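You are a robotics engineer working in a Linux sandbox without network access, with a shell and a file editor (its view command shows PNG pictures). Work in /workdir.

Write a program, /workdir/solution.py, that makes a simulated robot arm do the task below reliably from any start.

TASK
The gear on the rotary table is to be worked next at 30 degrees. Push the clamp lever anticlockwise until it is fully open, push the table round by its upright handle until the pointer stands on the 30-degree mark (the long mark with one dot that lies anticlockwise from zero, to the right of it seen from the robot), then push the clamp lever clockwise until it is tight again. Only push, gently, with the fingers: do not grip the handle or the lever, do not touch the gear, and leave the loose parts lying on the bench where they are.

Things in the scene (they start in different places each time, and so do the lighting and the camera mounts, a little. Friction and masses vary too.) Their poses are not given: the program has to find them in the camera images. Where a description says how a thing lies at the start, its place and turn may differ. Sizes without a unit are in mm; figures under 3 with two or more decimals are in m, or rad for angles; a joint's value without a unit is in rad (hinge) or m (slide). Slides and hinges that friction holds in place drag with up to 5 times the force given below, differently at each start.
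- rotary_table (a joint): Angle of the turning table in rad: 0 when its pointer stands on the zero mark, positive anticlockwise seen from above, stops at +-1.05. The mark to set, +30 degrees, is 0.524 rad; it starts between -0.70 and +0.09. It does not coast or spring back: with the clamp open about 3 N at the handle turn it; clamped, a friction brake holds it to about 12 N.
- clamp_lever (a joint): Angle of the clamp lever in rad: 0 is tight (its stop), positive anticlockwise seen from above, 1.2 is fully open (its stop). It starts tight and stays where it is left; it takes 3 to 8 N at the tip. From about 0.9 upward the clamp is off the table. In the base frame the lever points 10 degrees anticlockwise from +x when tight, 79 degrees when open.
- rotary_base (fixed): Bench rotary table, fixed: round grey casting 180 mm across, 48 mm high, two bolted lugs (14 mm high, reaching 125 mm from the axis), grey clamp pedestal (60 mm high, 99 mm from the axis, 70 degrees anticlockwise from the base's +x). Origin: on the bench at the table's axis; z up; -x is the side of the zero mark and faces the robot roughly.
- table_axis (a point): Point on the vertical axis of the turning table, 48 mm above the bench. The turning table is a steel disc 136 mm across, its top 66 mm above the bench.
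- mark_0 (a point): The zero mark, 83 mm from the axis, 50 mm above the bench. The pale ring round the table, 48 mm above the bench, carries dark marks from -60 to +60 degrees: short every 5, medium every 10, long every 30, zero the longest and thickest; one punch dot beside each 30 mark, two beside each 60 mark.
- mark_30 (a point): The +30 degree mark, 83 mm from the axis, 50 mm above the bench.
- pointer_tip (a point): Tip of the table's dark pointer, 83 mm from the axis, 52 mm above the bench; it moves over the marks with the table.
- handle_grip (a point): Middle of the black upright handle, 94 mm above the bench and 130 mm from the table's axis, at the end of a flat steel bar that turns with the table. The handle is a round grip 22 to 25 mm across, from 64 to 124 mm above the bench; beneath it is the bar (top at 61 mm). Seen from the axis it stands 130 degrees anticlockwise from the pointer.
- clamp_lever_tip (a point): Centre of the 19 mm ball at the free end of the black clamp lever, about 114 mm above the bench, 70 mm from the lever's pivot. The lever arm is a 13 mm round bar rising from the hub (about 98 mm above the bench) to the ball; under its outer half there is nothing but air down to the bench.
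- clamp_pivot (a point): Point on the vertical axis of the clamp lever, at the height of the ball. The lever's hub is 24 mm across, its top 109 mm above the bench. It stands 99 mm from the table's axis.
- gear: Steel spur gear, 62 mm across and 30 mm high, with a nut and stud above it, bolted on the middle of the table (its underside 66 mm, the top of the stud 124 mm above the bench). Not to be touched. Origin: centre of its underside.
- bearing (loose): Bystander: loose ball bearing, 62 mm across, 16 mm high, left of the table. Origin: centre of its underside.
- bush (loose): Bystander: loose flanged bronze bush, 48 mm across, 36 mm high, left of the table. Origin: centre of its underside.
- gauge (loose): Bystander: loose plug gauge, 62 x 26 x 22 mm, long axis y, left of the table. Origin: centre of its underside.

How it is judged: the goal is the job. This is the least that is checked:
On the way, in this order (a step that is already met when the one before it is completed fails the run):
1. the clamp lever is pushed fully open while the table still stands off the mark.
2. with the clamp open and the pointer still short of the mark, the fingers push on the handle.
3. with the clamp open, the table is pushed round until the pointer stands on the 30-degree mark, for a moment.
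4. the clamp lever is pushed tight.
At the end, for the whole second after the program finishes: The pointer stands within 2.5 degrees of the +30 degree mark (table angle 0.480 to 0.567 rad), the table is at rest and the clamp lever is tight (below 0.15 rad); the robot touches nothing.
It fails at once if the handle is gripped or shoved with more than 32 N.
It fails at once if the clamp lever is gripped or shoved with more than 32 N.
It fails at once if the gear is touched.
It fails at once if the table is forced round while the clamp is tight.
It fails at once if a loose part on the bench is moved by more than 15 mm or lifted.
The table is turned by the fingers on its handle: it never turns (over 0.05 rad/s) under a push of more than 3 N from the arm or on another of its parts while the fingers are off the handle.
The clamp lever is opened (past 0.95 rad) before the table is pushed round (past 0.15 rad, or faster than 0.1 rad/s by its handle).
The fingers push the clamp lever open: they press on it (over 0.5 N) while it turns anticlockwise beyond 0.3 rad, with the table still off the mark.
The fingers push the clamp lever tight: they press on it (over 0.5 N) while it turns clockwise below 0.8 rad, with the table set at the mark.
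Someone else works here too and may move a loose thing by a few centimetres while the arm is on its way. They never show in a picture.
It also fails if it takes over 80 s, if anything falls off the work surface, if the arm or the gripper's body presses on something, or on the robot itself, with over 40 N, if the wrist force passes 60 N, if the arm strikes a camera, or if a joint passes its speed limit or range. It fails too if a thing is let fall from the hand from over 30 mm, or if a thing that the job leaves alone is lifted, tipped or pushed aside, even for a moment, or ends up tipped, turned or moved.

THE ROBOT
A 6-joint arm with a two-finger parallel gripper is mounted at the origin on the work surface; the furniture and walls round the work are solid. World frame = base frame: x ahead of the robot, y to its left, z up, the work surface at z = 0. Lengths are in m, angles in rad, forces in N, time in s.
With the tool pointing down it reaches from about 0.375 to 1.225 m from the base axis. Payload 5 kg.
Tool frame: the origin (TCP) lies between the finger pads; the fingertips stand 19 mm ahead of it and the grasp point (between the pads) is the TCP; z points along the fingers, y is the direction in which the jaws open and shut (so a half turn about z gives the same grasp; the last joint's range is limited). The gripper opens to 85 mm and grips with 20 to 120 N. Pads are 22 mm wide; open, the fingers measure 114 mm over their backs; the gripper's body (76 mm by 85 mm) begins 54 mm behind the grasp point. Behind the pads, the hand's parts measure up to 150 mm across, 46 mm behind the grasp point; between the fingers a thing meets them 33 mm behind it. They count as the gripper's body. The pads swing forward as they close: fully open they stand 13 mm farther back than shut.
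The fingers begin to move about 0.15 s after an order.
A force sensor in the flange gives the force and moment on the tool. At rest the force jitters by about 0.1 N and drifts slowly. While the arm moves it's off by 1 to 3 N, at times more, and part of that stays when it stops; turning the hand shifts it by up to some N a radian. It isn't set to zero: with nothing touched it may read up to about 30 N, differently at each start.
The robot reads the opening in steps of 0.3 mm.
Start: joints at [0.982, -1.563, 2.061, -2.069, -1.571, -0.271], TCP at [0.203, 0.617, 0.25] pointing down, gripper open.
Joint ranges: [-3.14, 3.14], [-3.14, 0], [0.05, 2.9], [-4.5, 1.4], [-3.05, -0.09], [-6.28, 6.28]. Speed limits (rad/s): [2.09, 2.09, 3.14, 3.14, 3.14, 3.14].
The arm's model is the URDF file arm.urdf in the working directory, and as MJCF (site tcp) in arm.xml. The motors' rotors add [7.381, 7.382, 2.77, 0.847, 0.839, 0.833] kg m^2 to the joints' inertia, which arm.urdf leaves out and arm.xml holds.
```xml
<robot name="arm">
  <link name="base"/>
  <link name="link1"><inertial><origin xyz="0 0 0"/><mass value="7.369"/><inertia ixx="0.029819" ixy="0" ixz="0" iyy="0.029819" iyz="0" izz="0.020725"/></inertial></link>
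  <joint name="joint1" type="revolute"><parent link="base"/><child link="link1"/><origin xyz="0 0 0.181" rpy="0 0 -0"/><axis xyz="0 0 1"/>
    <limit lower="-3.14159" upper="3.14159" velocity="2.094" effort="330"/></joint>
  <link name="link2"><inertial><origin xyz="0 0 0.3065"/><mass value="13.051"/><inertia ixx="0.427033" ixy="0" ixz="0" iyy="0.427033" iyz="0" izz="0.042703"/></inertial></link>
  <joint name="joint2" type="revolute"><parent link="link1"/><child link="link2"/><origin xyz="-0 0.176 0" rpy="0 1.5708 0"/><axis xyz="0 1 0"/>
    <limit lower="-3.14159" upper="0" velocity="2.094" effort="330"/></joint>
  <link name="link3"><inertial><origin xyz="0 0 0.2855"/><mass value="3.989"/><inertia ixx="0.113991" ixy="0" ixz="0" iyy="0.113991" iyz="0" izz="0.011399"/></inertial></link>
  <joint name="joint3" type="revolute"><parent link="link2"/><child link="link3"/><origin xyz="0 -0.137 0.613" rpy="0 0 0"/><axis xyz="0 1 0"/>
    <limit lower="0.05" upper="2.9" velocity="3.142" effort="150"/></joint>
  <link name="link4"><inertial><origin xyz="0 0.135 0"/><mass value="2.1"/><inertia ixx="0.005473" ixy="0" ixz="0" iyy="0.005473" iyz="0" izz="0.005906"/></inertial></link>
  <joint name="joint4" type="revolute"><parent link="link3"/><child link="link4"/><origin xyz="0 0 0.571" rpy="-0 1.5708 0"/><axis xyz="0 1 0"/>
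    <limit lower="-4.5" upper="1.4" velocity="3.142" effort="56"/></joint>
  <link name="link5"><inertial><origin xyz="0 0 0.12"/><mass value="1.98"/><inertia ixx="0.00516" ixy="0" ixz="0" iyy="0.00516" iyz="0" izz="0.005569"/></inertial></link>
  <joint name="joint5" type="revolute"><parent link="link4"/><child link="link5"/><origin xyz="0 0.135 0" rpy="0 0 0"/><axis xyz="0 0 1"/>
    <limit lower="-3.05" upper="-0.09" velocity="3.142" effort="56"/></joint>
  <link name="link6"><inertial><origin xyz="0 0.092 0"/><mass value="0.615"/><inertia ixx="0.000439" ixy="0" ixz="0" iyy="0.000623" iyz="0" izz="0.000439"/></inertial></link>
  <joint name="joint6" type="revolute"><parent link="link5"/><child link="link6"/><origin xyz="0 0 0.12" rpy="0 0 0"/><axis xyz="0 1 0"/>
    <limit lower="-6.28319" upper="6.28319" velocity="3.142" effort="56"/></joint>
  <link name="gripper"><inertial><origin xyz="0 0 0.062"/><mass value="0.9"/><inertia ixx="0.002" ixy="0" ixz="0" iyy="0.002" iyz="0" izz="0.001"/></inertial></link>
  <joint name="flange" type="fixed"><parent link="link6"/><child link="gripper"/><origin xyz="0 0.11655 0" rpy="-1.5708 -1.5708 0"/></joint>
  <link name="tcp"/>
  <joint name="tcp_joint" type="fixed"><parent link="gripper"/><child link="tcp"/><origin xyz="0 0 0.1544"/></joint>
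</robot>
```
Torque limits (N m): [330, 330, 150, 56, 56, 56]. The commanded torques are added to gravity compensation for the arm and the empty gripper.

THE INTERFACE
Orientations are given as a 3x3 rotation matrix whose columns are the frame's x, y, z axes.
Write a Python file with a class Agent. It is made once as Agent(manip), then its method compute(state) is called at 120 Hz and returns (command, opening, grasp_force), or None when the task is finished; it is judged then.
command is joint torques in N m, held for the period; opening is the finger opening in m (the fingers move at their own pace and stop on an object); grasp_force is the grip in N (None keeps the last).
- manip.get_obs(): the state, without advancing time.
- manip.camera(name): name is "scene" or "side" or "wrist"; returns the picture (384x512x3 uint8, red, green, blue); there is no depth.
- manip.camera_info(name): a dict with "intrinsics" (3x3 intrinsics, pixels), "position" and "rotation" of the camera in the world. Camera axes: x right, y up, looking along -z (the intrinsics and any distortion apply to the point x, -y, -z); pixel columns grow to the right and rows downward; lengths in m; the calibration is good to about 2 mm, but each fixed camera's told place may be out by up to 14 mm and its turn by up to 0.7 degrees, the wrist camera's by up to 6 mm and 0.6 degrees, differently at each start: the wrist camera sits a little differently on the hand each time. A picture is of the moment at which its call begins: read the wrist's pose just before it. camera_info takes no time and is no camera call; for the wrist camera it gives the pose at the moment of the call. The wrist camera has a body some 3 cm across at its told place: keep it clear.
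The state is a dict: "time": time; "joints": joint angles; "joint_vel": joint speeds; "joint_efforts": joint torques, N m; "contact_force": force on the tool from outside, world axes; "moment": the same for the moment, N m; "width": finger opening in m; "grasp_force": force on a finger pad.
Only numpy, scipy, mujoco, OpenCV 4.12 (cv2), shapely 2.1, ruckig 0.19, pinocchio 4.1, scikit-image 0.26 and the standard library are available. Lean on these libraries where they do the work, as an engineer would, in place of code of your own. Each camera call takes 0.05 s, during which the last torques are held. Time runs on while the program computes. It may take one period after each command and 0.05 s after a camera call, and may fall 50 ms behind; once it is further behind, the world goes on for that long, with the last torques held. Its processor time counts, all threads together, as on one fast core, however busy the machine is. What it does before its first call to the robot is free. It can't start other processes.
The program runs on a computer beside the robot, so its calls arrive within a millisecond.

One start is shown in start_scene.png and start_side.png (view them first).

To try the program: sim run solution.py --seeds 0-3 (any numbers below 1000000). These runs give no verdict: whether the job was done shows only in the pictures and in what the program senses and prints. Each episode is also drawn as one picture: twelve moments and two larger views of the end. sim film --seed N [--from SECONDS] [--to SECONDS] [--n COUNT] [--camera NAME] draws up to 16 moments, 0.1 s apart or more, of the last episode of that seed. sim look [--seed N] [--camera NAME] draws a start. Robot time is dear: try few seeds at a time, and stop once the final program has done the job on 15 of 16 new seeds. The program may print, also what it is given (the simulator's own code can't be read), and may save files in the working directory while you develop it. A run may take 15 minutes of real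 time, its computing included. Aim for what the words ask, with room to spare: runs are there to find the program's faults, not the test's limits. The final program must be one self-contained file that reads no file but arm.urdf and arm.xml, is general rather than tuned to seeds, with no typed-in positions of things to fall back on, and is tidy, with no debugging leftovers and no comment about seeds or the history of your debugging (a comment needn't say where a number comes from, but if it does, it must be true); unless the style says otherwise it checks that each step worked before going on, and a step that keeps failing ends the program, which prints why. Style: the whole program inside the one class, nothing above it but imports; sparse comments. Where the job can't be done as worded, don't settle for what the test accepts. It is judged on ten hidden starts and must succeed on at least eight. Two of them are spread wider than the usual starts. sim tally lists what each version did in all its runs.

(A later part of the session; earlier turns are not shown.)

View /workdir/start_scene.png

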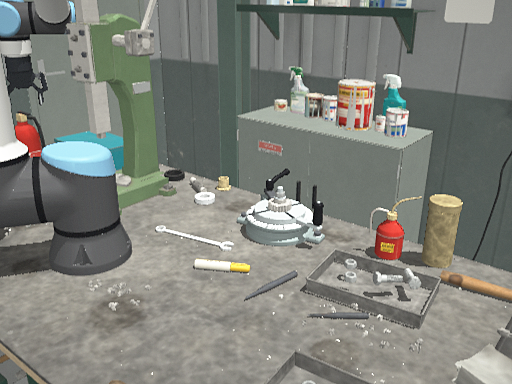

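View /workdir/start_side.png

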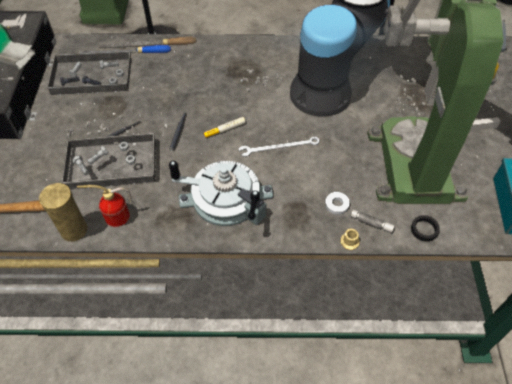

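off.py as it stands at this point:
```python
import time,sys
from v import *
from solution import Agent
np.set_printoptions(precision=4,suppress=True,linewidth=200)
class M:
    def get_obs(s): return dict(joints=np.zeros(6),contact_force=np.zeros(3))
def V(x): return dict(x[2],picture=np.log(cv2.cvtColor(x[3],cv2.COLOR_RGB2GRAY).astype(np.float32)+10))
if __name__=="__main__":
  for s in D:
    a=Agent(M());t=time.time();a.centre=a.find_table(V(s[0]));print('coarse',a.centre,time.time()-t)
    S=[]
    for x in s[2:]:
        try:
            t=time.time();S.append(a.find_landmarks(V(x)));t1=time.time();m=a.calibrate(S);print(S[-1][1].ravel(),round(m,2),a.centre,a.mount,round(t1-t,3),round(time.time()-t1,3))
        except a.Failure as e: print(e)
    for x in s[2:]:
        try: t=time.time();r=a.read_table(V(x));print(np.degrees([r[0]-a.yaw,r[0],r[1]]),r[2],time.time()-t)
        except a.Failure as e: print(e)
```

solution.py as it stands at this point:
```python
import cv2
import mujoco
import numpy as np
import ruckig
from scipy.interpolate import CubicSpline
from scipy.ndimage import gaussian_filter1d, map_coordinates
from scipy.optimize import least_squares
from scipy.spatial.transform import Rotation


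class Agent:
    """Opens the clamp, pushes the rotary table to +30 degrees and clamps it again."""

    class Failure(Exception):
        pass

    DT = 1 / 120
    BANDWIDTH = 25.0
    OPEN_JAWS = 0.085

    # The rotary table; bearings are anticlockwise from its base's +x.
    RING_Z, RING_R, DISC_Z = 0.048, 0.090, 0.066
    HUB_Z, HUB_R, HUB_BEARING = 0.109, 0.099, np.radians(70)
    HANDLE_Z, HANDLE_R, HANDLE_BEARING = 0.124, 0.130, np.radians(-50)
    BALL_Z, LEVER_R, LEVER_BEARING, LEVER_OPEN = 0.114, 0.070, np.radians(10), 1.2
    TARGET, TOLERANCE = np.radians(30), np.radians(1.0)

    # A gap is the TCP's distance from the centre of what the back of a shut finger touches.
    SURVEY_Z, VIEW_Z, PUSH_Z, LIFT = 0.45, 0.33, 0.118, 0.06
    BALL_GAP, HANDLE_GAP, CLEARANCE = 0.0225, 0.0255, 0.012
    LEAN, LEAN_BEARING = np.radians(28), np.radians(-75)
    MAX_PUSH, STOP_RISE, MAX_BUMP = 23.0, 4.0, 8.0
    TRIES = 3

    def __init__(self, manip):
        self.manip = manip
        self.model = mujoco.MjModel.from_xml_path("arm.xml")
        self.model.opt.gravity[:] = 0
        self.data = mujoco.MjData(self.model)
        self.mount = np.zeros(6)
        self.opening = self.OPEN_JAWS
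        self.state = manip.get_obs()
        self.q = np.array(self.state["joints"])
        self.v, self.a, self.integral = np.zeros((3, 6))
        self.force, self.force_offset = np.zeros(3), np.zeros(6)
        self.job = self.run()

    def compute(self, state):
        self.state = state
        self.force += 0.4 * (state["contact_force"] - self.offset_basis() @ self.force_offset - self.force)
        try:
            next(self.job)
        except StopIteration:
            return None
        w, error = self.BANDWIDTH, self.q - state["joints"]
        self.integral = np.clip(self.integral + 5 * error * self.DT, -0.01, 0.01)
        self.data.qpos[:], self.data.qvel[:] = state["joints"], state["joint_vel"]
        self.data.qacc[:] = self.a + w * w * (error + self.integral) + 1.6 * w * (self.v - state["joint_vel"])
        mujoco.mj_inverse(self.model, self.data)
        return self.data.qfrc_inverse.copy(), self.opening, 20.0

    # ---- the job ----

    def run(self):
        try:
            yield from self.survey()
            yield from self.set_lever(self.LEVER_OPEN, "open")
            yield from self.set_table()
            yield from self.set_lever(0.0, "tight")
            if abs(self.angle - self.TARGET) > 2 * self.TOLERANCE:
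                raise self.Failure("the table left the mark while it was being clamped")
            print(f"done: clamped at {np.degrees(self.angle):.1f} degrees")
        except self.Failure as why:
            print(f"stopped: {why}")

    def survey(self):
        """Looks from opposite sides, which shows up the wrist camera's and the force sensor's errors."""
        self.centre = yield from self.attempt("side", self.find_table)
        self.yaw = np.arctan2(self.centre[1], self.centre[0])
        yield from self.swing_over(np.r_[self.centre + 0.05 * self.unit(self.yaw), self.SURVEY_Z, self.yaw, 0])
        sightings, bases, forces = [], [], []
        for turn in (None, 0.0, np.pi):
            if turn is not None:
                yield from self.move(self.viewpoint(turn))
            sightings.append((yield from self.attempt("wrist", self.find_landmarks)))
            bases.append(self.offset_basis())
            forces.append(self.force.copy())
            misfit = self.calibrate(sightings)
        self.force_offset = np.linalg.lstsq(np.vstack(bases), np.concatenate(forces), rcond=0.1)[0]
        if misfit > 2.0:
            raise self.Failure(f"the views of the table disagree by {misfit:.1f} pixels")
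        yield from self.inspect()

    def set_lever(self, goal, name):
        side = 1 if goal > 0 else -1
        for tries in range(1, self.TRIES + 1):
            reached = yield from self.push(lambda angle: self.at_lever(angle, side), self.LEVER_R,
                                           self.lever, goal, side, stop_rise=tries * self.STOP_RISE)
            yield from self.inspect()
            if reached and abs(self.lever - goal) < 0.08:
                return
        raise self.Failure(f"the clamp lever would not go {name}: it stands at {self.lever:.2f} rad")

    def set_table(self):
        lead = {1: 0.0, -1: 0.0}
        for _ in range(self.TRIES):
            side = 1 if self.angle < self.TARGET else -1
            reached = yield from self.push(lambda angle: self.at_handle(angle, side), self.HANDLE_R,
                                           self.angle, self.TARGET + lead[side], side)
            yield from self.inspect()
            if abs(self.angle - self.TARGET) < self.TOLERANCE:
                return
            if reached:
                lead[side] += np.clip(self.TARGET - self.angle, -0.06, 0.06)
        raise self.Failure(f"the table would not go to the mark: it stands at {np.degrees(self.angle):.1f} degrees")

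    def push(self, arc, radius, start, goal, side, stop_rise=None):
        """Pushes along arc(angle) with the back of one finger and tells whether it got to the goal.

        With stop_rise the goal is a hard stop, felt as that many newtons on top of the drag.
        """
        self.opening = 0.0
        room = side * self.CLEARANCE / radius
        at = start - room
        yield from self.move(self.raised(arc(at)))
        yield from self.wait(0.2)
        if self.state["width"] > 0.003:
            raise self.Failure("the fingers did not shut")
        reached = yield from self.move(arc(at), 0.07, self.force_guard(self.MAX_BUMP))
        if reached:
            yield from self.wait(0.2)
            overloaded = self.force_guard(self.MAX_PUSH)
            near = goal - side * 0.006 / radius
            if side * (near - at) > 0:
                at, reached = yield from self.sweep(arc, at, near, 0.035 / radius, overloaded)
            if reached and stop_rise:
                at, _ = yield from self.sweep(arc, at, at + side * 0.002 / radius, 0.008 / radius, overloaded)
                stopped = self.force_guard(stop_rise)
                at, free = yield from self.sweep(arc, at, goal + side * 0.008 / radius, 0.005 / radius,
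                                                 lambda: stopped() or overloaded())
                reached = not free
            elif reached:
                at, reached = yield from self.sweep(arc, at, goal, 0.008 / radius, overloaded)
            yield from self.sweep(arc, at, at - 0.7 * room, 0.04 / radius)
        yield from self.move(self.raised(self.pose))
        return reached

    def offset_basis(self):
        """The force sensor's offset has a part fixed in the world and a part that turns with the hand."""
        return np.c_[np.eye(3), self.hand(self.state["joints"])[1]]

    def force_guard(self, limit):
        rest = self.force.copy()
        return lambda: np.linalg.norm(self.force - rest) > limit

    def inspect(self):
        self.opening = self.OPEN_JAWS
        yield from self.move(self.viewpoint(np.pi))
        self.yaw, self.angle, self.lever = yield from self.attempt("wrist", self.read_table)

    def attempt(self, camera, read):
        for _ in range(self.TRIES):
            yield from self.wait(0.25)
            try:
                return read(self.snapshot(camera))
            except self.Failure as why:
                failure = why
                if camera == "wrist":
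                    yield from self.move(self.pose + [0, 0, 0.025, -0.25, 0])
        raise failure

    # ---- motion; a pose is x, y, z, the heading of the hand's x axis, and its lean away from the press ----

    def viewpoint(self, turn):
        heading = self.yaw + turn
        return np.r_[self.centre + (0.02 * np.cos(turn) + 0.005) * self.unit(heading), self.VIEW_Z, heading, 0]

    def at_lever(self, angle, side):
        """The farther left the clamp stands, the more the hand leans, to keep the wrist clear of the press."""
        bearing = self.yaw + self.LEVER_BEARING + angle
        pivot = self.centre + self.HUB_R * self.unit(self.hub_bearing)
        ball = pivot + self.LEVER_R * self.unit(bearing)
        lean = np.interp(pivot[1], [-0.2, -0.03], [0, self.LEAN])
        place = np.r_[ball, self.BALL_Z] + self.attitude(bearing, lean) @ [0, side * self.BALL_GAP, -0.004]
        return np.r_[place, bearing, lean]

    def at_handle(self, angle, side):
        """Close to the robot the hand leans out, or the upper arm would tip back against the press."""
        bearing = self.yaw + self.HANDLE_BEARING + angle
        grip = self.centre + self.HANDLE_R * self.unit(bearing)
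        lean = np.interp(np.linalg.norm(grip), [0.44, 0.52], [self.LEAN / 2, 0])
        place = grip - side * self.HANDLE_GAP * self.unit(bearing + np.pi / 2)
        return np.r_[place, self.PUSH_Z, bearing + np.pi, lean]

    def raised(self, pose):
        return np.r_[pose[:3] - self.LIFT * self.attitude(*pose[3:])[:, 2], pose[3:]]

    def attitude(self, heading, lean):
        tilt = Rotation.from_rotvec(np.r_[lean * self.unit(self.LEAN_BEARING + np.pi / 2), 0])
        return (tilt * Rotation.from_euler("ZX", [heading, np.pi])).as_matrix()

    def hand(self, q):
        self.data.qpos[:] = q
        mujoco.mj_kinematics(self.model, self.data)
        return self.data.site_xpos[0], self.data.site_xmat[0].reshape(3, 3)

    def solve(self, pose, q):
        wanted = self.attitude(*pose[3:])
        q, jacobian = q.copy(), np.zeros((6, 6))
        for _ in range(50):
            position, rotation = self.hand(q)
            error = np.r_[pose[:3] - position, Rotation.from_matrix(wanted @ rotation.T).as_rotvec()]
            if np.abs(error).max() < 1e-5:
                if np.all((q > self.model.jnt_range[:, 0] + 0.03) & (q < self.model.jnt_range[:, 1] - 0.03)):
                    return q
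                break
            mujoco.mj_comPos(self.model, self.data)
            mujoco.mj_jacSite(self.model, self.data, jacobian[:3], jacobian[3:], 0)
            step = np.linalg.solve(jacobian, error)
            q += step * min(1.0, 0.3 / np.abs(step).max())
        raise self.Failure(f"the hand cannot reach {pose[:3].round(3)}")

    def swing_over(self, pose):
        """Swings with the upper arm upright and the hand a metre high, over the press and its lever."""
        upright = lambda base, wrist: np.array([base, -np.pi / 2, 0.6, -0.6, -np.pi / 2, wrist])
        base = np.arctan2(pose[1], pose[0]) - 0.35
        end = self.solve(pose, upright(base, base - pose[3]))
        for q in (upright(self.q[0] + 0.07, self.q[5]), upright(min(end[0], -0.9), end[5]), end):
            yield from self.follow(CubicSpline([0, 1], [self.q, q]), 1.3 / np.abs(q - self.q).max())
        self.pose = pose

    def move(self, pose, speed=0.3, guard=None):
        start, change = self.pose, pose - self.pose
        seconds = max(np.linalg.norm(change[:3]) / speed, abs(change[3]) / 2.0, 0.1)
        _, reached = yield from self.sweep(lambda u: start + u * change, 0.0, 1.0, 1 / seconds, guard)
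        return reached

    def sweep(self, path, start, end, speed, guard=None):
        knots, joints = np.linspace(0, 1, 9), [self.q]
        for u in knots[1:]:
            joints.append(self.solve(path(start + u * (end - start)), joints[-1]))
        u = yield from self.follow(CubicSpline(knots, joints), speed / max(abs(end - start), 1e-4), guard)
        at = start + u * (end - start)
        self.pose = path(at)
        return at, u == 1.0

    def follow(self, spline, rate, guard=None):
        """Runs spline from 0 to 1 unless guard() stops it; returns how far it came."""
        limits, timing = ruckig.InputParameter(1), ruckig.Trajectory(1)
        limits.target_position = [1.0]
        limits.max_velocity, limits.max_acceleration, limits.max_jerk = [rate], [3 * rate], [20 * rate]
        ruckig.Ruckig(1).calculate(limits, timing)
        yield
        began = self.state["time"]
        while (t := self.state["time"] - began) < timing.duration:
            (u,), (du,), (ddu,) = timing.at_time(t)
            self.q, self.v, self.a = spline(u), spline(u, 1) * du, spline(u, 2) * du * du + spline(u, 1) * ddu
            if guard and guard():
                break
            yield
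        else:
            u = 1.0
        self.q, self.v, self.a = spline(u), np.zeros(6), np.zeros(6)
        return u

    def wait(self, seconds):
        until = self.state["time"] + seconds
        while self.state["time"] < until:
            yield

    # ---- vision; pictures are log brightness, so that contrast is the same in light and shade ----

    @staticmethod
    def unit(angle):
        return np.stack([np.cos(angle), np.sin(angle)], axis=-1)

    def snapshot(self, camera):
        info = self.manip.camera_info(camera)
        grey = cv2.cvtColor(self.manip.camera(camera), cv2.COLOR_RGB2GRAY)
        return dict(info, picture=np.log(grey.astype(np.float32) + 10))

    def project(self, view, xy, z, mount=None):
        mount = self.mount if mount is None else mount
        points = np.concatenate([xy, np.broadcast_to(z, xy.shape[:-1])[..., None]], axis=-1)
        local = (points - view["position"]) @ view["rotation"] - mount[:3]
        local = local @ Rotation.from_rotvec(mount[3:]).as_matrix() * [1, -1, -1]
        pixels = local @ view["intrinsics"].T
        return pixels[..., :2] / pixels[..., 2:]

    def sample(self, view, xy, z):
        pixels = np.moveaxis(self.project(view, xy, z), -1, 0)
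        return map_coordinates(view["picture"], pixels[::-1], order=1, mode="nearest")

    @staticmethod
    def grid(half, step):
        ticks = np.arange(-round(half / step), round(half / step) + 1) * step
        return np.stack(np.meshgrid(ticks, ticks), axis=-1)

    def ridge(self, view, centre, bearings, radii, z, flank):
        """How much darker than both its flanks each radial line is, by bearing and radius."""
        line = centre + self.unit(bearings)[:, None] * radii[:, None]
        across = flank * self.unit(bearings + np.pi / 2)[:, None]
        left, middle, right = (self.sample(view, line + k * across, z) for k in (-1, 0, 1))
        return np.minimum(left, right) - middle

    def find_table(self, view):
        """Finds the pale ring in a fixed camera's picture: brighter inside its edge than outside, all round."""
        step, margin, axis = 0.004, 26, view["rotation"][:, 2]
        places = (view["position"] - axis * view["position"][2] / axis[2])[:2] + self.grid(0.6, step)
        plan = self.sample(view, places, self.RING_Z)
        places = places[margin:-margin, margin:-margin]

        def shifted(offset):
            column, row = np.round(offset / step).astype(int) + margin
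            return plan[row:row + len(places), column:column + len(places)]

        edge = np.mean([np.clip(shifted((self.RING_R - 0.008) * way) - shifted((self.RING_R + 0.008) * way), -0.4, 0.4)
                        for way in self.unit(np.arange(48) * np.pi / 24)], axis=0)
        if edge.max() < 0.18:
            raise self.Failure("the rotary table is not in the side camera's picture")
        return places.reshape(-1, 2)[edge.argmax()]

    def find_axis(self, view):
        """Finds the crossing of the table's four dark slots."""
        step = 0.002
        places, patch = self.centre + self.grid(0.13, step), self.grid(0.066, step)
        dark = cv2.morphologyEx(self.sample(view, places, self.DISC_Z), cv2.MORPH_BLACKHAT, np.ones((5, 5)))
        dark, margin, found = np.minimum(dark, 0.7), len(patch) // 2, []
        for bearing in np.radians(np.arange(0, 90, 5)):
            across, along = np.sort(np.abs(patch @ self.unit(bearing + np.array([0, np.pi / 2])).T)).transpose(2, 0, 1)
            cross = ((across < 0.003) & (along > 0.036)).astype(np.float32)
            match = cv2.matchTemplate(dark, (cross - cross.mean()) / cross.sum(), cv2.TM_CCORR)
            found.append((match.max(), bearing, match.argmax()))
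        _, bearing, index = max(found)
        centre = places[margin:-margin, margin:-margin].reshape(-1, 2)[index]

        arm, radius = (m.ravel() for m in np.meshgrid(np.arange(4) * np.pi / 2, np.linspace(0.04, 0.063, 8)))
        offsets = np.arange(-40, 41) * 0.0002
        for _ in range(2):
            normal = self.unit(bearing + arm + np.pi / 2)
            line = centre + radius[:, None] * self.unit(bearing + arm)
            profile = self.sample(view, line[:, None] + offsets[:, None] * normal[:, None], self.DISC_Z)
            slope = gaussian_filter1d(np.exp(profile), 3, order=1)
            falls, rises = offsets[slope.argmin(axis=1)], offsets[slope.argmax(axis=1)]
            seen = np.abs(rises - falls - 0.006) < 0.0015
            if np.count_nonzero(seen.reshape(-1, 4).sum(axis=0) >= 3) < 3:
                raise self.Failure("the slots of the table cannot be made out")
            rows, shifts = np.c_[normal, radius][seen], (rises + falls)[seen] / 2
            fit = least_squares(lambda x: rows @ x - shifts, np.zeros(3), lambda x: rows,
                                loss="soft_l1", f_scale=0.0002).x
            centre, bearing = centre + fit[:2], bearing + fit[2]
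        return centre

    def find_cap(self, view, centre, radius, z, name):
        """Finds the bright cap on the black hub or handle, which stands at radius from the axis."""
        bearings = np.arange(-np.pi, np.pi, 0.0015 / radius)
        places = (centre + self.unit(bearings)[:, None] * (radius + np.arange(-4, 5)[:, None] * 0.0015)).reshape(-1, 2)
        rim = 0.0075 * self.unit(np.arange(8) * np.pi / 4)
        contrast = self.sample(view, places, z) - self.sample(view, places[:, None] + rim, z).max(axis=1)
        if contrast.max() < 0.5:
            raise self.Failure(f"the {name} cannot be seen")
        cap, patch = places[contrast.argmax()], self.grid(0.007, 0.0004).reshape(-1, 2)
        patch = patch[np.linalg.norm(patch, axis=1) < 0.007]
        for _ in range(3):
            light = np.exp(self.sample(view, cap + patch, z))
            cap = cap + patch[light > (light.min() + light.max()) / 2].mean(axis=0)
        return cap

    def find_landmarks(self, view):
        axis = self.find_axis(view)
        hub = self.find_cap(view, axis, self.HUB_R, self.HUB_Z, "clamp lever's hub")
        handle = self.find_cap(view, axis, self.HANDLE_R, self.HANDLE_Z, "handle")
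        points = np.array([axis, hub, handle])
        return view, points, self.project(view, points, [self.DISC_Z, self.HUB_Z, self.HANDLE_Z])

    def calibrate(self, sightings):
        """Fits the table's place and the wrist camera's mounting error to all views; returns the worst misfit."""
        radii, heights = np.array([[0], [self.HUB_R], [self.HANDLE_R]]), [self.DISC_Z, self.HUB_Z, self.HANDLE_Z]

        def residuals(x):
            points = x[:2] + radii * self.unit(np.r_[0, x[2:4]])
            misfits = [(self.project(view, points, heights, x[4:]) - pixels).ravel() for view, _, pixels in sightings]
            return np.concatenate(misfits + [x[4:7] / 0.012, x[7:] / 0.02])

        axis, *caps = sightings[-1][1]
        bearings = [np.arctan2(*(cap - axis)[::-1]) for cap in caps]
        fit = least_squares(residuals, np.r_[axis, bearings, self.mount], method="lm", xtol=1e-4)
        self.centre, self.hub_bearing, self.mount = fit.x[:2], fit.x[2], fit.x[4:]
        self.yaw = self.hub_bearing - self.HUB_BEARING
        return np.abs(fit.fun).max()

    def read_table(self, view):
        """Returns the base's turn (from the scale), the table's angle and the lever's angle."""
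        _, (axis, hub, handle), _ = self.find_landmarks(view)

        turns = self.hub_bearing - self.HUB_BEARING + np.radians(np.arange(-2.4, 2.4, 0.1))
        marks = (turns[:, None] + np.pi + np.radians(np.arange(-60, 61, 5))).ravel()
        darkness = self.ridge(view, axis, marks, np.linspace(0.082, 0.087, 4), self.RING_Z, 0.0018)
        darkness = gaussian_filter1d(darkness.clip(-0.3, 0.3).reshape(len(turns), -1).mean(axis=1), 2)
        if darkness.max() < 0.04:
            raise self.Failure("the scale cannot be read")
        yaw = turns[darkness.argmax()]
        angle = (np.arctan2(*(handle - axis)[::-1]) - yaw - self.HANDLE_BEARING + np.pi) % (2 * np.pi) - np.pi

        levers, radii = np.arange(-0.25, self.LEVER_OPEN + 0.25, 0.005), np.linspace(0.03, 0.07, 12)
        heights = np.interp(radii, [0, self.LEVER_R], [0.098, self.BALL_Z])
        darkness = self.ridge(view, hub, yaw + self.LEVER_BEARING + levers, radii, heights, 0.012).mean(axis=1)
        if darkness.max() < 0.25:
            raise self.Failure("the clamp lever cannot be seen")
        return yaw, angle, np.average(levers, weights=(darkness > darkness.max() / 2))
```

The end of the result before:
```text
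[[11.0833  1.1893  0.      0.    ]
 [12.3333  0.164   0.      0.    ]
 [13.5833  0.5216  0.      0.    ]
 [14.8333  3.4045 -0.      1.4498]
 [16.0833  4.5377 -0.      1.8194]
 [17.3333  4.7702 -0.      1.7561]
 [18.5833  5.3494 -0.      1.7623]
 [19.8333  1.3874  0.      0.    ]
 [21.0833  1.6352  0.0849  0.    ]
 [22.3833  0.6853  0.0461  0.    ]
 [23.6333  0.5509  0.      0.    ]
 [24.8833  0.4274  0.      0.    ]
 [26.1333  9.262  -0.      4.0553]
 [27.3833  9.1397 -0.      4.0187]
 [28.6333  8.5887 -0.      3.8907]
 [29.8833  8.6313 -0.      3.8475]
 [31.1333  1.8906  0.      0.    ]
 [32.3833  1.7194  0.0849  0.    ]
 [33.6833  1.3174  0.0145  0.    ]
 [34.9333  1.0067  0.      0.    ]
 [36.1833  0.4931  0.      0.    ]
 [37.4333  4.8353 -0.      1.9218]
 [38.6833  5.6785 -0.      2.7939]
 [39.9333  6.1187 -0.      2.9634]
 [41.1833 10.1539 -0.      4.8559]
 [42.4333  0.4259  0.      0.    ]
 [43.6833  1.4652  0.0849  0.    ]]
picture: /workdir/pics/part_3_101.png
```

```bash
cd /workdir; sed -n 1,290p solution.py; awk 'length>120' solution.py; sim run solution.py --seeds 2000-2007 | grep -v drawn
```

```text
import cv2
import mujoco
import numpy as np
import ruckig
from scipy.interpolate import CubicSpline
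from scipy.ndimage import gaussian_filter1d, map_coordinates
from scipy.optimize import least_squares
from scipy.spatial.transform import Rotation


class Agent:
    """Opens the clamp, pushes the rotary table to +30 degrees and clamps it again."""

    class Failure(Exception):
        pass

    DT = 1 / 120
    BANDWIDTH = 25.0
    OPEN_JAWS = 0.085

    # The rotary table; bearings are anticlockwise from its base's +x.
    RING_Z, RING_R, DISC_Z = 0.048, 0.090, 0.066
    HUB_Z, HUB_R, HUB_BEARING = 0.109, 0.099, np.radians(70)
    HANDLE_Z, HANDLE_R, HANDLE_BEARING = 0.124, 0.130, np.radians(-50)
    BALL_Z, LEVER_R, LEVER_BEARING, LEVER_OPEN = 0.114, 0.070, np.radians(10), 1.2
    TARGET, TOLERANCE = np.radians(30), np.radians(1.0)

    # A gap is the TCP's distance from the centre of what the back of a shut finger touches.
    SURVEY_Z, VIEW_Z, PUSH_Z, LIFT = 0.45, 0.33, 0.118, 0.06
    BALL_GAP, HANDLE_GAP, CLEARANCE = 0.0225, 0.0255, 0.012
    LEAN, LEAN_BEARING = np.radians(28), np.radians(-75)
    MAX_PUSH, STOP_RISE, MAX_BUMP = 23.0, 4.0, 8.0
    TRIES = 3

    def __init__(self, manip):
        self.manip = manip
        self.model = mujoco.MjModel.from_xml_path("arm.xml")
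        self.model.opt.gravity[:] = 0
        self.data = mujoco.MjData(self.model)
        self.mount = np.zeros(6)
        self.opening = self.OPEN_JAWS
        self.state = manip.get_obs()
        self.q = np.array(self.state["joints"])
        self.v, self.a, self.integral = np.zeros((3, 6))
        self.force, self.force_offset = np.zeros(3), np.zeros(6)
        self.job = self.run()

    def compute(self, state):
        self.state = state
        self.force += 0.4 * (state["contact_force"] - self.offset_basis() @ self.force_offset - self.force)
        try:
            next(self.job)
        except StopIteration:
            return None
        w, error = self.BANDWIDTH, self.q - state["joints"]
        self.integral = np.clip(self.integral + 5 * error * self.DT, -0.01, 0.01)
        self.data.qpos[:], self.data.qvel[:] = state["joints"], state["joint_vel"]
        self.data.qacc[:] = self.a + w * w * (error + self.integral) + 1.6 * w * (self.v - state["joint_vel"])
        mujoco.mj_inverse(self.model, self.data)
        return self.data.qfrc_inverse.copy(), self.opening, 20.0

    # ---- the job ----

    def run(self):
        try:
            yield from self.survey()
            yield from self.set_lever(self.LEVER_OPEN, "open")
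            yield from self.set_table()
            yield from self.set_lever(0.0, "tight")
            if abs(self.angle - self.TARGET) > 2 * self.TOLERANCE:
                raise self.Failure("the table left the mark while it was being clamped")
            print(f"done: clamped at {np.degrees(self.angle):.1f} degrees")
        except self.Failure as why:
            print(f"stopped: {why}")

    def survey(self):
        """Looks from opposite sides, which shows up the wrist camera's and the force sensor's errors."""
        self.centre = yield from self.attempt("side", self.find_table)
        self.yaw = np.arctan2(self.centre[1], self.centre[0])
        yield from self.swing_over(np.r_[self.centre + 0.05 * self.unit(self.yaw), self.SURVEY_Z, self.yaw, 0])
        sightings, bases, forces = [], [], []
        for turn in (None, 0.0, np.pi):
            if turn is not None:
                yield from self.move(self.viewpoint(turn))
            sightings.append((yield from self.attempt("wrist", self.find_landmarks)))
            bases.append(self.offset_basis())
            forces.append(self.force.copy())
            misfit = self.calibrate(sightings)
        self.force_offset = np.linalg.lstsq(np.vstack(bases), np.concatenate(forces), rcond=0.1)[0]
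        if misfit > 2.0:
            raise self.Failure(f"the views of the table disagree by {misfit:.1f} pixels")
        yield from self.inspect()

    def set_lever(self, goal, name):
        side = 1 if goal > 0 else -1
        for tries in range(1, self.TRIES + 1):
            reached = yield from self.push(lambda angle: self.at_lever(angle, side), self.LEVER_R,
                                           self.lever, goal, side, stop_rise=tries * self.STOP_RISE)
            yield from self.inspect()
            if reached and abs(self.lever - goal) < 0.08:
                return
        raise self.Failure(f"the clamp lever would not go {name}: it stands at {self.lever:.2f} rad")

    def set_table(self):
        lead = {1: 0.0, -1: 0.0}
        for _ in range(self.TRIES):
            side = 1 if self.angle < self.TARGET else -1
            reached = yield from self.push(lambda angle: self.at_handle(angle, side), self.HANDLE_R,
                                           self.angle, self.TARGET + lead[side], side)
            yield from self.inspect()
            if abs(self.angle - self.TARGET) < self.TOLERANCE:
                return
            if reached:
                lead[side] += np.clip(self.TARGET - self.angle, -0.06, 0.06)
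        raise self.Failure(f"the table would not go to the mark: it stands at {np.degrees(self.angle):.1f} degrees")

    def push(self, arc, radius, start, goal, side, stop_rise=None):
        """Pushes along arc(angle) with the back of one finger and tells whether it got to the goal.

        With stop_rise the goal is a hard stop, felt as that many newtons on top of the drag.
        """
        self.opening = 0.0
        room = side * self.CLEARANCE / radius
        at = start - room
        yield from self.move(self.raised(arc(at)))
        yield from self.wait(0.2)
        if self.state["width"] > 0.003:
            raise self.Failure("the fingers did not shut")
        reached = yield from self.move(arc(at), 0.07, self.force_guard(self.MAX_BUMP))
        if reached:
            yield from self.wait(0.2)
            overloaded = self.force_guard(self.MAX_PUSH)
            near = goal - side * 0.006 / radius
            if side * (near - at) > 0:
                at, reached = yield from self.sweep(arc, at, near, 0.035 / radius, overloaded)
            if reached and stop_rise:
                at, _ = yield from self.sweep(arc, at, at + side * 0.002 / radius, 0.008 / radius, overloaded)
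                stopped = self.force_guard(stop_rise)
                at, free = yield from self.sweep(arc, at, goal + side * 0.008 / radius, 0.005 / radius,
                                                 lambda: stopped() or overloaded())
                reached = not free
            elif reached:
                at, reached = yield from self.sweep(arc, at, goal, 0.008 / radius, overloaded)
            yield from self.sweep(arc, at, at - 0.7 * room, 0.04 / radius)
        yield from self.move(self.raised(self.pose))
        return reached

    def offset_basis(self):
        """The force sensor's offset has a part fixed in the world and a part that turns with the hand."""
        return np.c_[np.eye(3), self.hand(self.state["joints"])[1]]

    def force_guard(self, limit):
        rest = self.force.copy()
        return lambda: np.linalg.norm(self.force - rest) > limit

    def inspect(self):
        self.opening = self.OPEN_JAWS
        yield from self.move(self.viewpoint(np.pi))
        self.yaw, self.angle, self.lever = yield from self.attempt("wrist", self.read_table)

    def attempt(self, camera, read):
        for _ in range(self.TRIES):
            yield from self.wait(0.25)
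            try:
                return read(self.snapshot(camera))
            except self.Failure as why:
                failure = why
                if camera == "wrist":
                    yield from self.move(self.pose + [0, 0, 0.025, -0.25, 0])
        raise failure

    # ---- motion; a pose is x, y, z, the heading of the hand's x axis, and its lean away from the press ----

    def viewpoint(self, turn):
        heading = self.yaw + turn
        return np.r_[self.centre + (0.02 * np.cos(turn) + 0.005) * self.unit(heading), self.VIEW_Z, heading, 0]

    def at_lever(self, angle, side):
        """The farther left the clamp stands, the more the hand leans, to keep the wrist clear of the press."""
        bearing = self.yaw + self.LEVER_BEARING + angle
        pivot = self.centre + self.HUB_R * self.unit(self.hub_bearing)
        ball = pivot + self.LEVER_R * self.unit(bearing)
        lean = np.interp(pivot[1], [-0.2, -0.03], [0, self.LEAN])
        place = np.r_[ball, self.BALL_Z] + self.attitude(bearing, lean) @ [0, side * self.BALL_GAP, -0.004]
        return np.r_[place, bearing, lean]

    def at_handle(self, angle, side):
        """Close to the robot the hand leans out, or the upper arm would tip back against the press."""
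        bearing = self.yaw + self.HANDLE_BEARING + angle
        grip = self.centre + self.HANDLE_R * self.unit(bearing)
        lean = np.interp(np.linalg.norm(grip), [0.44, 0.52], [self.LEAN / 2, 0])
        place = grip - side * self.HANDLE_GAP * self.unit(bearing + np.pi / 2)
        return np.r_[place, self.PUSH_Z, bearing + np.pi, lean]

    def raised(self, pose):
        return np.r_[pose[:3] - self.LIFT * self.attitude(*pose[3:])[:, 2], pose[3:]]

    def attitude(self, heading, lean):
        tilt = Rotation.from_rotvec(np.r_[lean * self.unit(self.LEAN_BEARING + np.pi / 2), 0])
        return (tilt * Rotation.from_euler("ZX", [heading, np.pi])).as_matrix()

    def hand(self, q):
        self.data.qpos[:] = q
        mujoco.mj_kinematics(self.model, self.data)
        return self.data.site_xpos[0], self.data.site_xmat[0].reshape(3, 3)

    def solve(self, pose, q):
        wanted = self.attitude(*pose[3:])
        q, jacobian = q.copy(), np.zeros((6, 6))
        for _ in range(50):
            position, rotation = self.hand(q)
            error = np.r_[pose[:3] - position, Rotation.from_matrix(wanted @ rotation.T).as_rotvec()]
            if np.abs(error).max() < 1e-5:
                if np.all((q > self.model.jnt_range[:, 0] + 0.03) & (q < self.model.jnt_range[:, 1] - 0.03)):
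                    return q
                break
            mujoco.mj_comPos(self.model, self.data)
            mujoco.mj_jacSite(self.model, self.data, jacobian[:3], jacobian[3:], 0)
            step = np.linalg.solve(jacobian, error)
            q += step * min(1.0, 0.3 / np.abs(step).max())
        raise self.Failure(f"the hand cannot reach {pose[:3].round(3)}")

    def swing_over(self, pose):
        """Swings with the upper arm upright and the hand a metre high, over the press and its lever."""
        upright = lambda base, wrist: np.array([base, -np.pi / 2, 0.6, -0.6, -np.pi / 2, wrist])
        base = np.arctan2(pose[1], pose[0]) - 0.35
        end = self.solve(pose, upright(base, base - pose[3]))
        for q in (upright(self.q[0] + 0.07, self.q[5]), upright(min(end[0], -0.9), end[5]), end):
            yield from self.follow(CubicSpline([0, 1], [self.q, q]), 1.3 / np.abs(q - self.q).max())
        self.pose = pose

    def move(self, pose, speed=0.3, guard=None):
        start, change = self.pose, pose - self.pose
        seconds = max(np.linalg.norm(change[:3]) / speed, abs(change[3]) / 2.0, 0.1)
        _, reached = yield from self.sweep(lambda u: start + u * change, 0.0, 1.0, 1 / seconds, guard)
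        return reached

    def sweep(self, path, start, end, speed, guard=None):
        knots, joints = np.linspace(0, 1, 9), [self.q]
        for u in knots[1:]:
            joints.append(self.solve(path(start + u * (end - start)), joints[-1]))
        u = yield from self.follow(CubicSpline(knots, joints), speed / max(abs(end - start), 1e-4), guard)
        at = start + u * (end - start)
        self.pose = path(at)
        return at, u == 1.0

    def follow(self, spline, rate, guard=None):
        """Runs spline from 0 to 1 unless guard() stops it; returns how far it came."""
        limits, timing = ruckig.InputParameter(1), ruckig.Trajectory(1)
        limits.target_position = [1.0]
        limits.max_velocity, limits.max_acceleration, limits.max_jerk = [rate], [3 * rate], [20 * rate]
        ruckig.Ruckig(1).calculate(limits, timing)
        yield
        began = self.state["time"]
        while (t := self.state["time"] - began) < timing.duration:
            (u,), (du,), (ddu,) = timing.at_time(t)
            self.q, self.v, self.a = spline(u), spline(u, 1) * du, spline(u, 2) * du * du + spline(u, 1) * ddu
            if guard and guard():
                break
            yield
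        else:
            u = 1.0
        self.q, self.v, self.a = spline(u), np.zeros(6), np.zeros(6)
        return u

    def wait(self, seconds):
        until = self.state["time"] + seconds
        while self.state["time"] < until:
            yield

    # ---- vision; pictures are log brightness, so that contrast is the same in light and shade ----

    @staticmethod
    def unit(angle):
        return np.stack([np.cos(angle), np.sin(angle)], axis=-1)

    def snapshot(self, camera):
        info = self.manip.camera_info(camera)
        grey = cv2.cvtColor(self.manip.camera(camera), cv2.COLOR_RGB2GRAY)
        return dict(info, picture=np.log(grey.astype(np.float32) + 10))

    def project(self, view, xy, z, mount=None):
        mount = self.mount if mount is None else mount
        points = np.concatenate([xy, np.broadcast_to(z, xy.shape[:-1])[..., None]], axis=-1)
        local = (points - view["position"]) @ view["rotation"] - mount[:3]
        local = local @ Rotation.from_rotvec(mount[3:]).as_matrix() * [1, -1, -1]
        pixels = local @ view["intrinsics"].T
        return pixels[..., :2] / pixels[..., 2:]

    def sample(self, view, xy, z):
seed 2000: ran (9.43 s)
  peaks (forces smoothed over 0.04 s; joint_speed as a share of its limit): {'wrist_N': 3.44, 'joint_speed': 0.62}
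  printed:
    stopped: the slots of the table cannot be made out
seed 2001: ran (45.83 s)
  peaks (forces smoothed over 0.04 s; joint_speed as a share of its limit): {'wrist_N': 10.32, 'joint_speed': 0.7}
  printed:
    done: clamped at 29.9 degrees
seed 2002: ran (46.0 s)
  peaks (forces smoothed over 0.04 s; joint_speed as a share of its limit): {'wrist_N': 10.31, 'joint_speed': 0.77}
  printed:
    done: clamped at 29.9 degrees
seed 2003: ran (47.39 s)
  peaks (forces smoothed over 0.04 s; joint_speed as a share of its limit): {'wrist_N': 9.98, 'joint_speed': 0.68}
  printed:
    done: clamped at 30.0 degrees
seed 2004: ran (46.35 s)
  peaks (forces smoothed over 0.04 s; joint_speed as a share of its limit): {'wrist_N': 11.82, 'joint_speed': 0.75}
  printed:
    done: clamped at 30.4 degrees
seed 2005: ran (46.87 s)
  peaks (forces smoothed over 0.04 s; joint_speed as a share of its limit): {'wrist_N': 10.39, 'joint_speed': 0.7}
  printed:
    done: clamped at 30.1 degrees
seed 2006: ran (44.51 s)
  peaks (forces smoothed over 0.04 s; joint_speed as a share of its limit): {'wrist_N': 9.35, 'joint_speed': 0.76}
  printed:
    done: clamped at 30.3 degrees
seed 2007: ran (44.97 s)
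  peaks (forces smoothed over 0.04 s; joint_speed as a share of its limit): {'wrist_N': 10.14, 'joint_speed': 0.71}
  printed:
    done: clamped at 30.1 degrees
8 run
```

```bash
cd /workdir; sim run dbg.py --seeds 2000; python3 - <<'E'
import glob,os,pickle,numpy as np,cv2
f=sorted(glob.glob('d/r_*'),key=os.path.getmtime)[-1];print(f)
v=pickle.load(open(f,'rb'))[1]
cv2.imwrite('m.png',cv2.resize(np.vstack([np.hstack([np.exp(x['picture'])-10 for x in v[i:i+2]]) for i in (0,2)]).clip(0,255).astype(np.uint8),None,fx=1.8,fy=1.8,interpolation=cv2.INTER_CUBIC))
E
```

View /workdir/m.png

```text
seed 2000: ran (9.43 s)
  peaks (forces smoothed over 0.04 s; joint_speed as a share of its limit): {'wrist_N': 3.44, 'joint_speed': 0.62}
  printed:
    RETRY the slots of the table cannot be made out
    RETRY the slots of the table cannot be made out
    RETRY the slots of the table cannot be made out
    stopped: the slots of the table cannot be made out
seed 2000 drawn, picture: /workdir/pics/film_27_2000.png
1 run
d/r_0.4327_-0.2716.pkl
```

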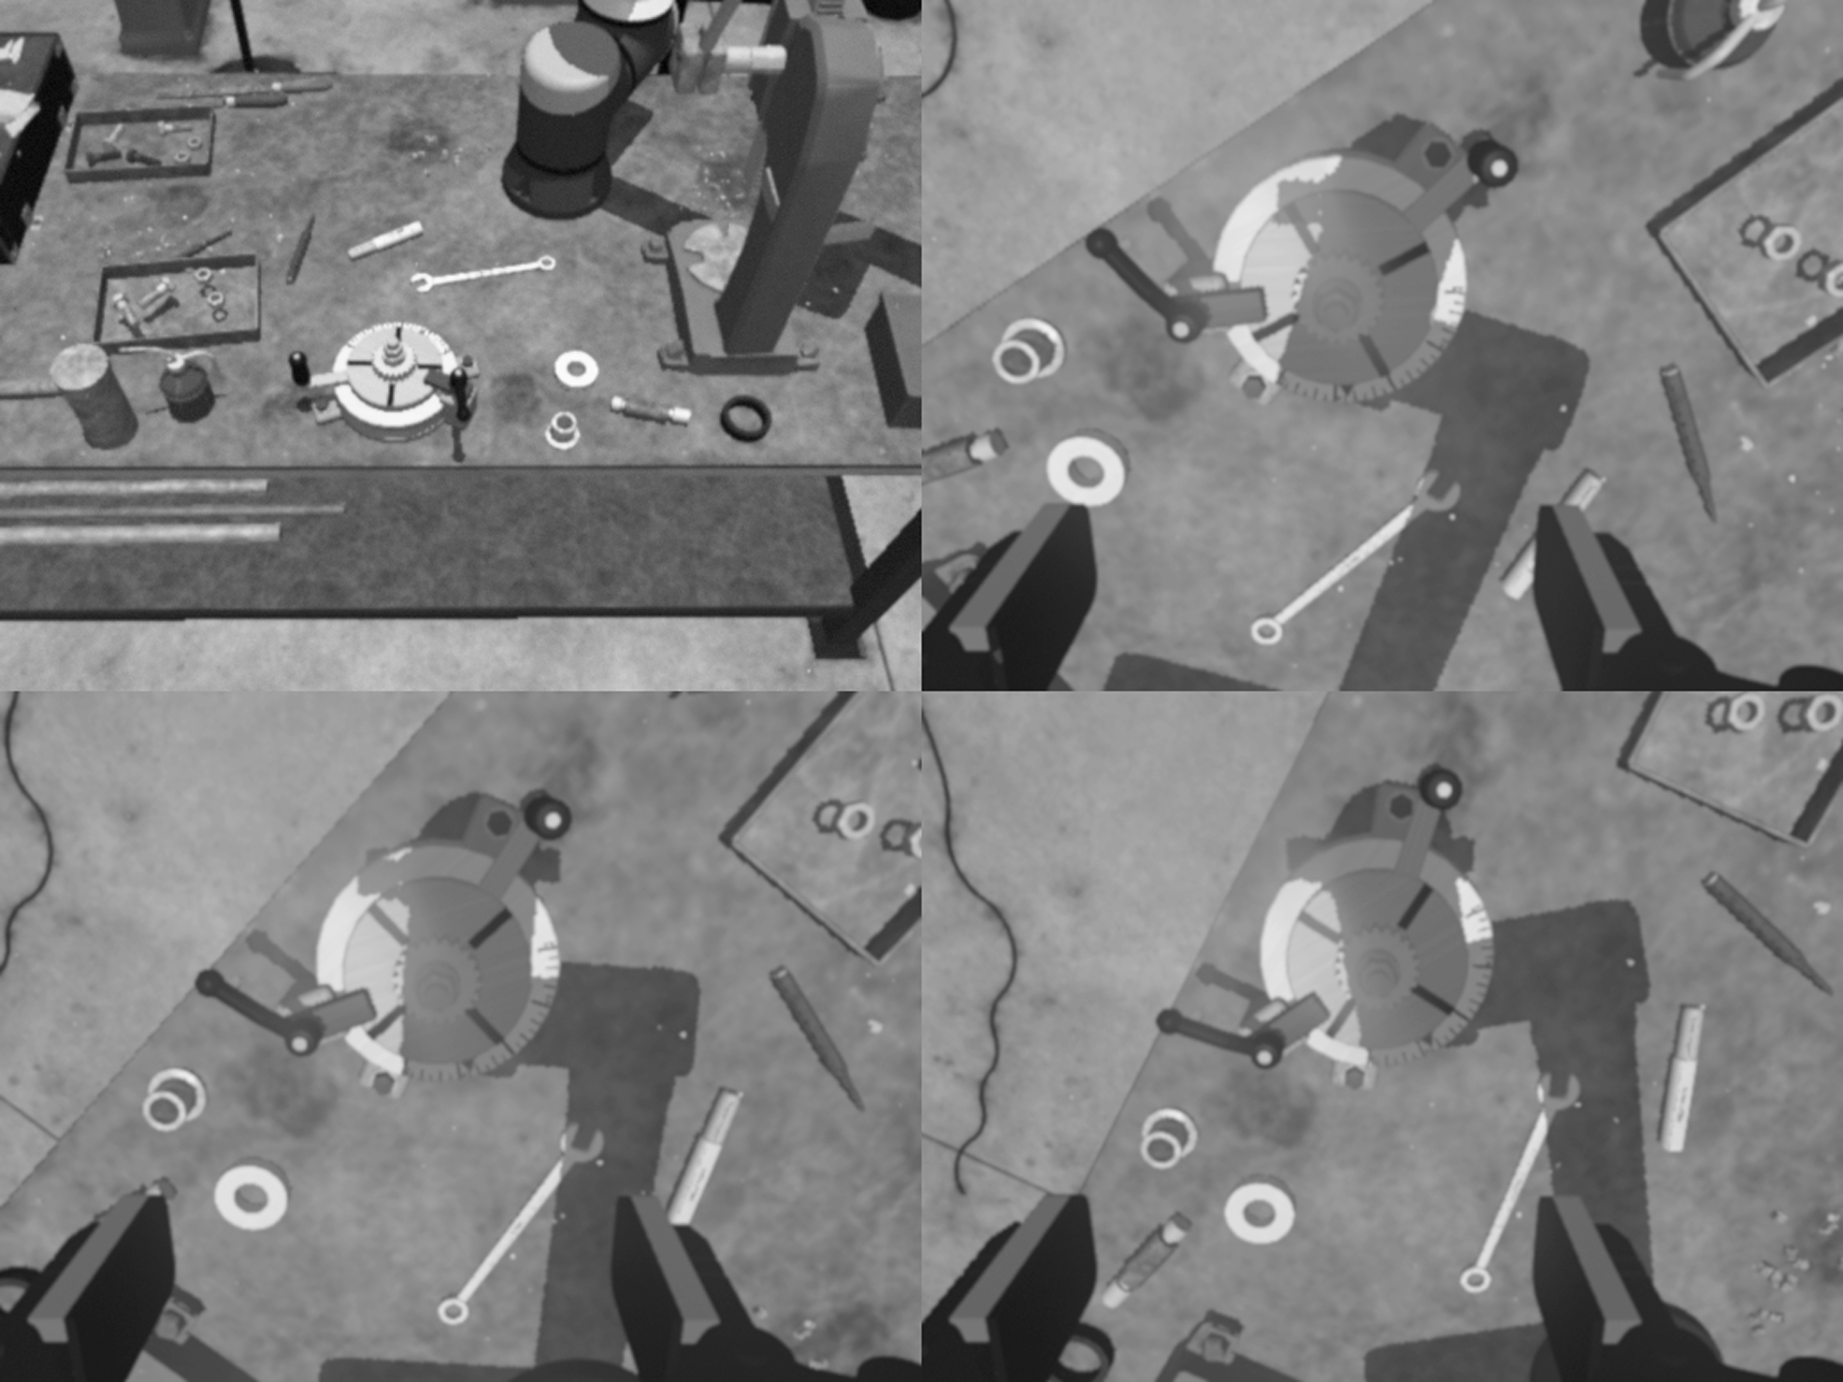

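```bash
cd /workdir; cp solution.py old.py; python3 - <<'E'
s=open('solution.py').read()
a=s.index("        step = 0.002\n");b=s.index("        arm, radius = ")
s=s[:a]+'''        step, half = 0.002, 70
        plan = self.sample(view, self.centre + self.grid(half * step, step), self.DISC_Z)

        def slot_pair(picture):
            flanks = np.minimum(np.roll(picture, 3, axis=0), np.roll(picture, -3, axis=0))
            slot = cv2.blur(np.clip(flanks - picture, -0.15, 0.15), (13, 1))
            return np.roll(slot, 26, axis=1) + np.roll(slot, -26, axis=1)

        found = []
        for degrees in range(0, 90, 3):
            turn = cv2.getRotationMatrix2D((half, half), degrees, 1)
            turned = cv2.warpAffine(plan, turn, plan.shape, borderMode=cv2.BORDER_REPLICATE)
            match = (slot_pair(turned) + slot_pair(turned.T).T)[half // 2:-half // 2, half // 2:-half // 2]
            _, score, _, spot = cv2.minMaxLoc(match)
            found.append((score, degrees, spot))
        _, degrees, spot = max(found)
        bearing = np.radians(degrees)
        centre = self.centre + step * (np.array(spot) - half // 2) @ self.unit(bearing + np.array([0, np.pi / 2]))

'''+s[b:]
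open('solution.py','w').write(s)
E
cat > bench.py <<'E'
import glob,pickle,sys,time,collections,numpy as np,cv2
from off import M
src=open(sys.argv[1]).read()
src=src.replace("        if contrast.max() <","        ST['cap'].append(contrast.max())\n        if contrast.max() <").replace("        if darkness.max() < 0.0","        ST['scale'].append(darkness.max())\n        if darkness.max() < 0.0").replace("        if darkness.max() < 0.2","        ST['lever'].append(darkness.max())\n        if darkness.max() < 0.2").replace("        if darkness.max() < 0.1","        ST['lever'].append(darkness.max())\n        if darkness.max() < 0.1")
ns={'ST':None};exec(src,ns);rng=np.random.default_rng(0)
R=[pickle.load(open(f,'rb')) for f in sorted(glob.glob('d/r_*'))]
def deg(v,haze,blur,noise,gain):
    g=np.exp(v['picture'])-10
    if blur:g=cv2.GaussianBlur(g,(0,0),blur)
    g=(gain*(g*(1-haze)+haze*200)+noise*rng.standard_normal(g.shape)).clip(0,255).round()
    return dict(v,picture=np.log(g+10).astype(np.float32))
for p in [(0,0,0,1),(.3,0,0,1),(0,1,2,1),(0,0,3,.5),(0,0,1,1.4),(.25,.8,3,1)]:
    ST=ns['ST']=collections.defaultdict(list);fails=collections.Counter();err=[];e2=[];n=0;T=[]
    for l,vs,_,mount,c,hub in R:
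        for k,v in enumerate(vs[1:]):
            a=ns['Agent'](M());a.centre=c+(rng.uniform(-.025,.025,2) if k==0 else 0);a.mount=mount*(k>2);a.hub_bearing=hub;n+=1
            try:
                w=deg(v,*p);t=time.time();x=a.find_landmarks(w)[1];T.append(time.time()-t);a.centre=c;err.append(abs(x-a.find_landmarks(v)[1]).max()*1000)
                if k>2:e2.append(abs(np.subtract(a.read_table(w),a.read_table(v))))
            except a.Failure as e:fails[str(e)]+=1
    print(p,n,dict(fails),'mm %.2f'%max(err),np.max(e2,0).round(3),{k:round(float(min(x)),3) for k,x in ST.items()},round(max(T),3))
E
python3 bench.py old.py; python3 bench.py solution.py
```

```text
(0, 0, 0, 1) 74 {'the slots of the table cannot be made out': 3} mm 0.04 [0. 0. 0.] {'cap': 0.717, 'scale': 0.117, 'lever': 0.772} 0.029
(0.3, 0, 0, 1) 74 {"the clamp lever's hub cannot be seen": 11, 'the handle cannot be seen': 11, 'the slots of the table cannot be made out': 2} mm 0.05 [0.    0.    0.005] {'cap': 0.397, 'scale': 0.075, 'lever': 0.357} 0.028
(0, 1, 2, 1) 74 {'the slots of the table cannot be made out': 3} mm 0.21 [0.002 0.003 0.005] {'cap': 0.537, 'scale': 0.046, 'lever': 0.757} 0.029
(0, 0, 3, 0.5) 74 {'the slots of the table cannot be made out': 4} mm 0.18 [0.002 0.003 0.005] {'cap': 0.644, 'scale': 0.101, 'lever': 0.667} 0.029
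(0, 0, 1, 1.4) 74 {'the slots of the table cannot be made out': 3} mm 0.16 [0.002 0.003 0.005] {'cap': 0.61, 'scale': 0.059, 'lever': 0.772} 0.029
(0.25, 0.8, 3, 1) 74 {"the clamp lever's hub cannot be seen": 5, 'the handle cannot be seen': 12, 'the slots of the table cannot be made out': 2} mm 0.14 [0.002 0.003 0.005] {'cap': 0.345, 'scale': 0.043, 'lever': 0.416} 0.029
(0, 0, 0, 1) 74 {'the slots of the table cannot be made out': 2} mm 0.03 [0. 0. 0.] {'cap': 0.705, 'scale': 0.117, 'lever': 0.771} 0.021
(0.3, 0, 0, 1) 74 {"the clamp lever's hub cannot be seen": 11, 'the handle cannot be seen': 11, 'the slots of the table cannot be made out': 2} mm 0.06 [0.002 0.002 0.005] {'cap': 0.396, 'scale': 0.075, 'lever': 0.357} 0.029
(0, 1, 2, 1) 74 {'the slots of the table cannot be made out': 2} mm 0.17 [0.002 0.002 0.005] {'cap': 0.542, 'scale': 0.046, 'lever': 0.757} 0.021
(0, 0, 3, 0.5) 74 {'the slots of the table cannot be made out': 3} mm 0.17 [0.002 0.003 0.005] {'cap': 0.622, 'scale': 0.102, 'lever': 0.667} 0.021
(0, 0, 1, 1.4) 74 {'the slots of the table cannot be made out': 2} mm 0.10 [0.002 0.002 0.005] {'cap': 0.56, 'scale': 0.059, 'lever': 0.771} 0.048
(0.25, 0.8, 3, 1) 74 {"the clamp lever's hub cannot be seen": 5, 'the handle cannot be seen': 13, 'the slots of the table cannot be made out': 2} mm 0.14 [0.002 0.002 0.005] {'cap': 0.345, 'scale': 0.042, 'lever': 0.416} 0.02
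```

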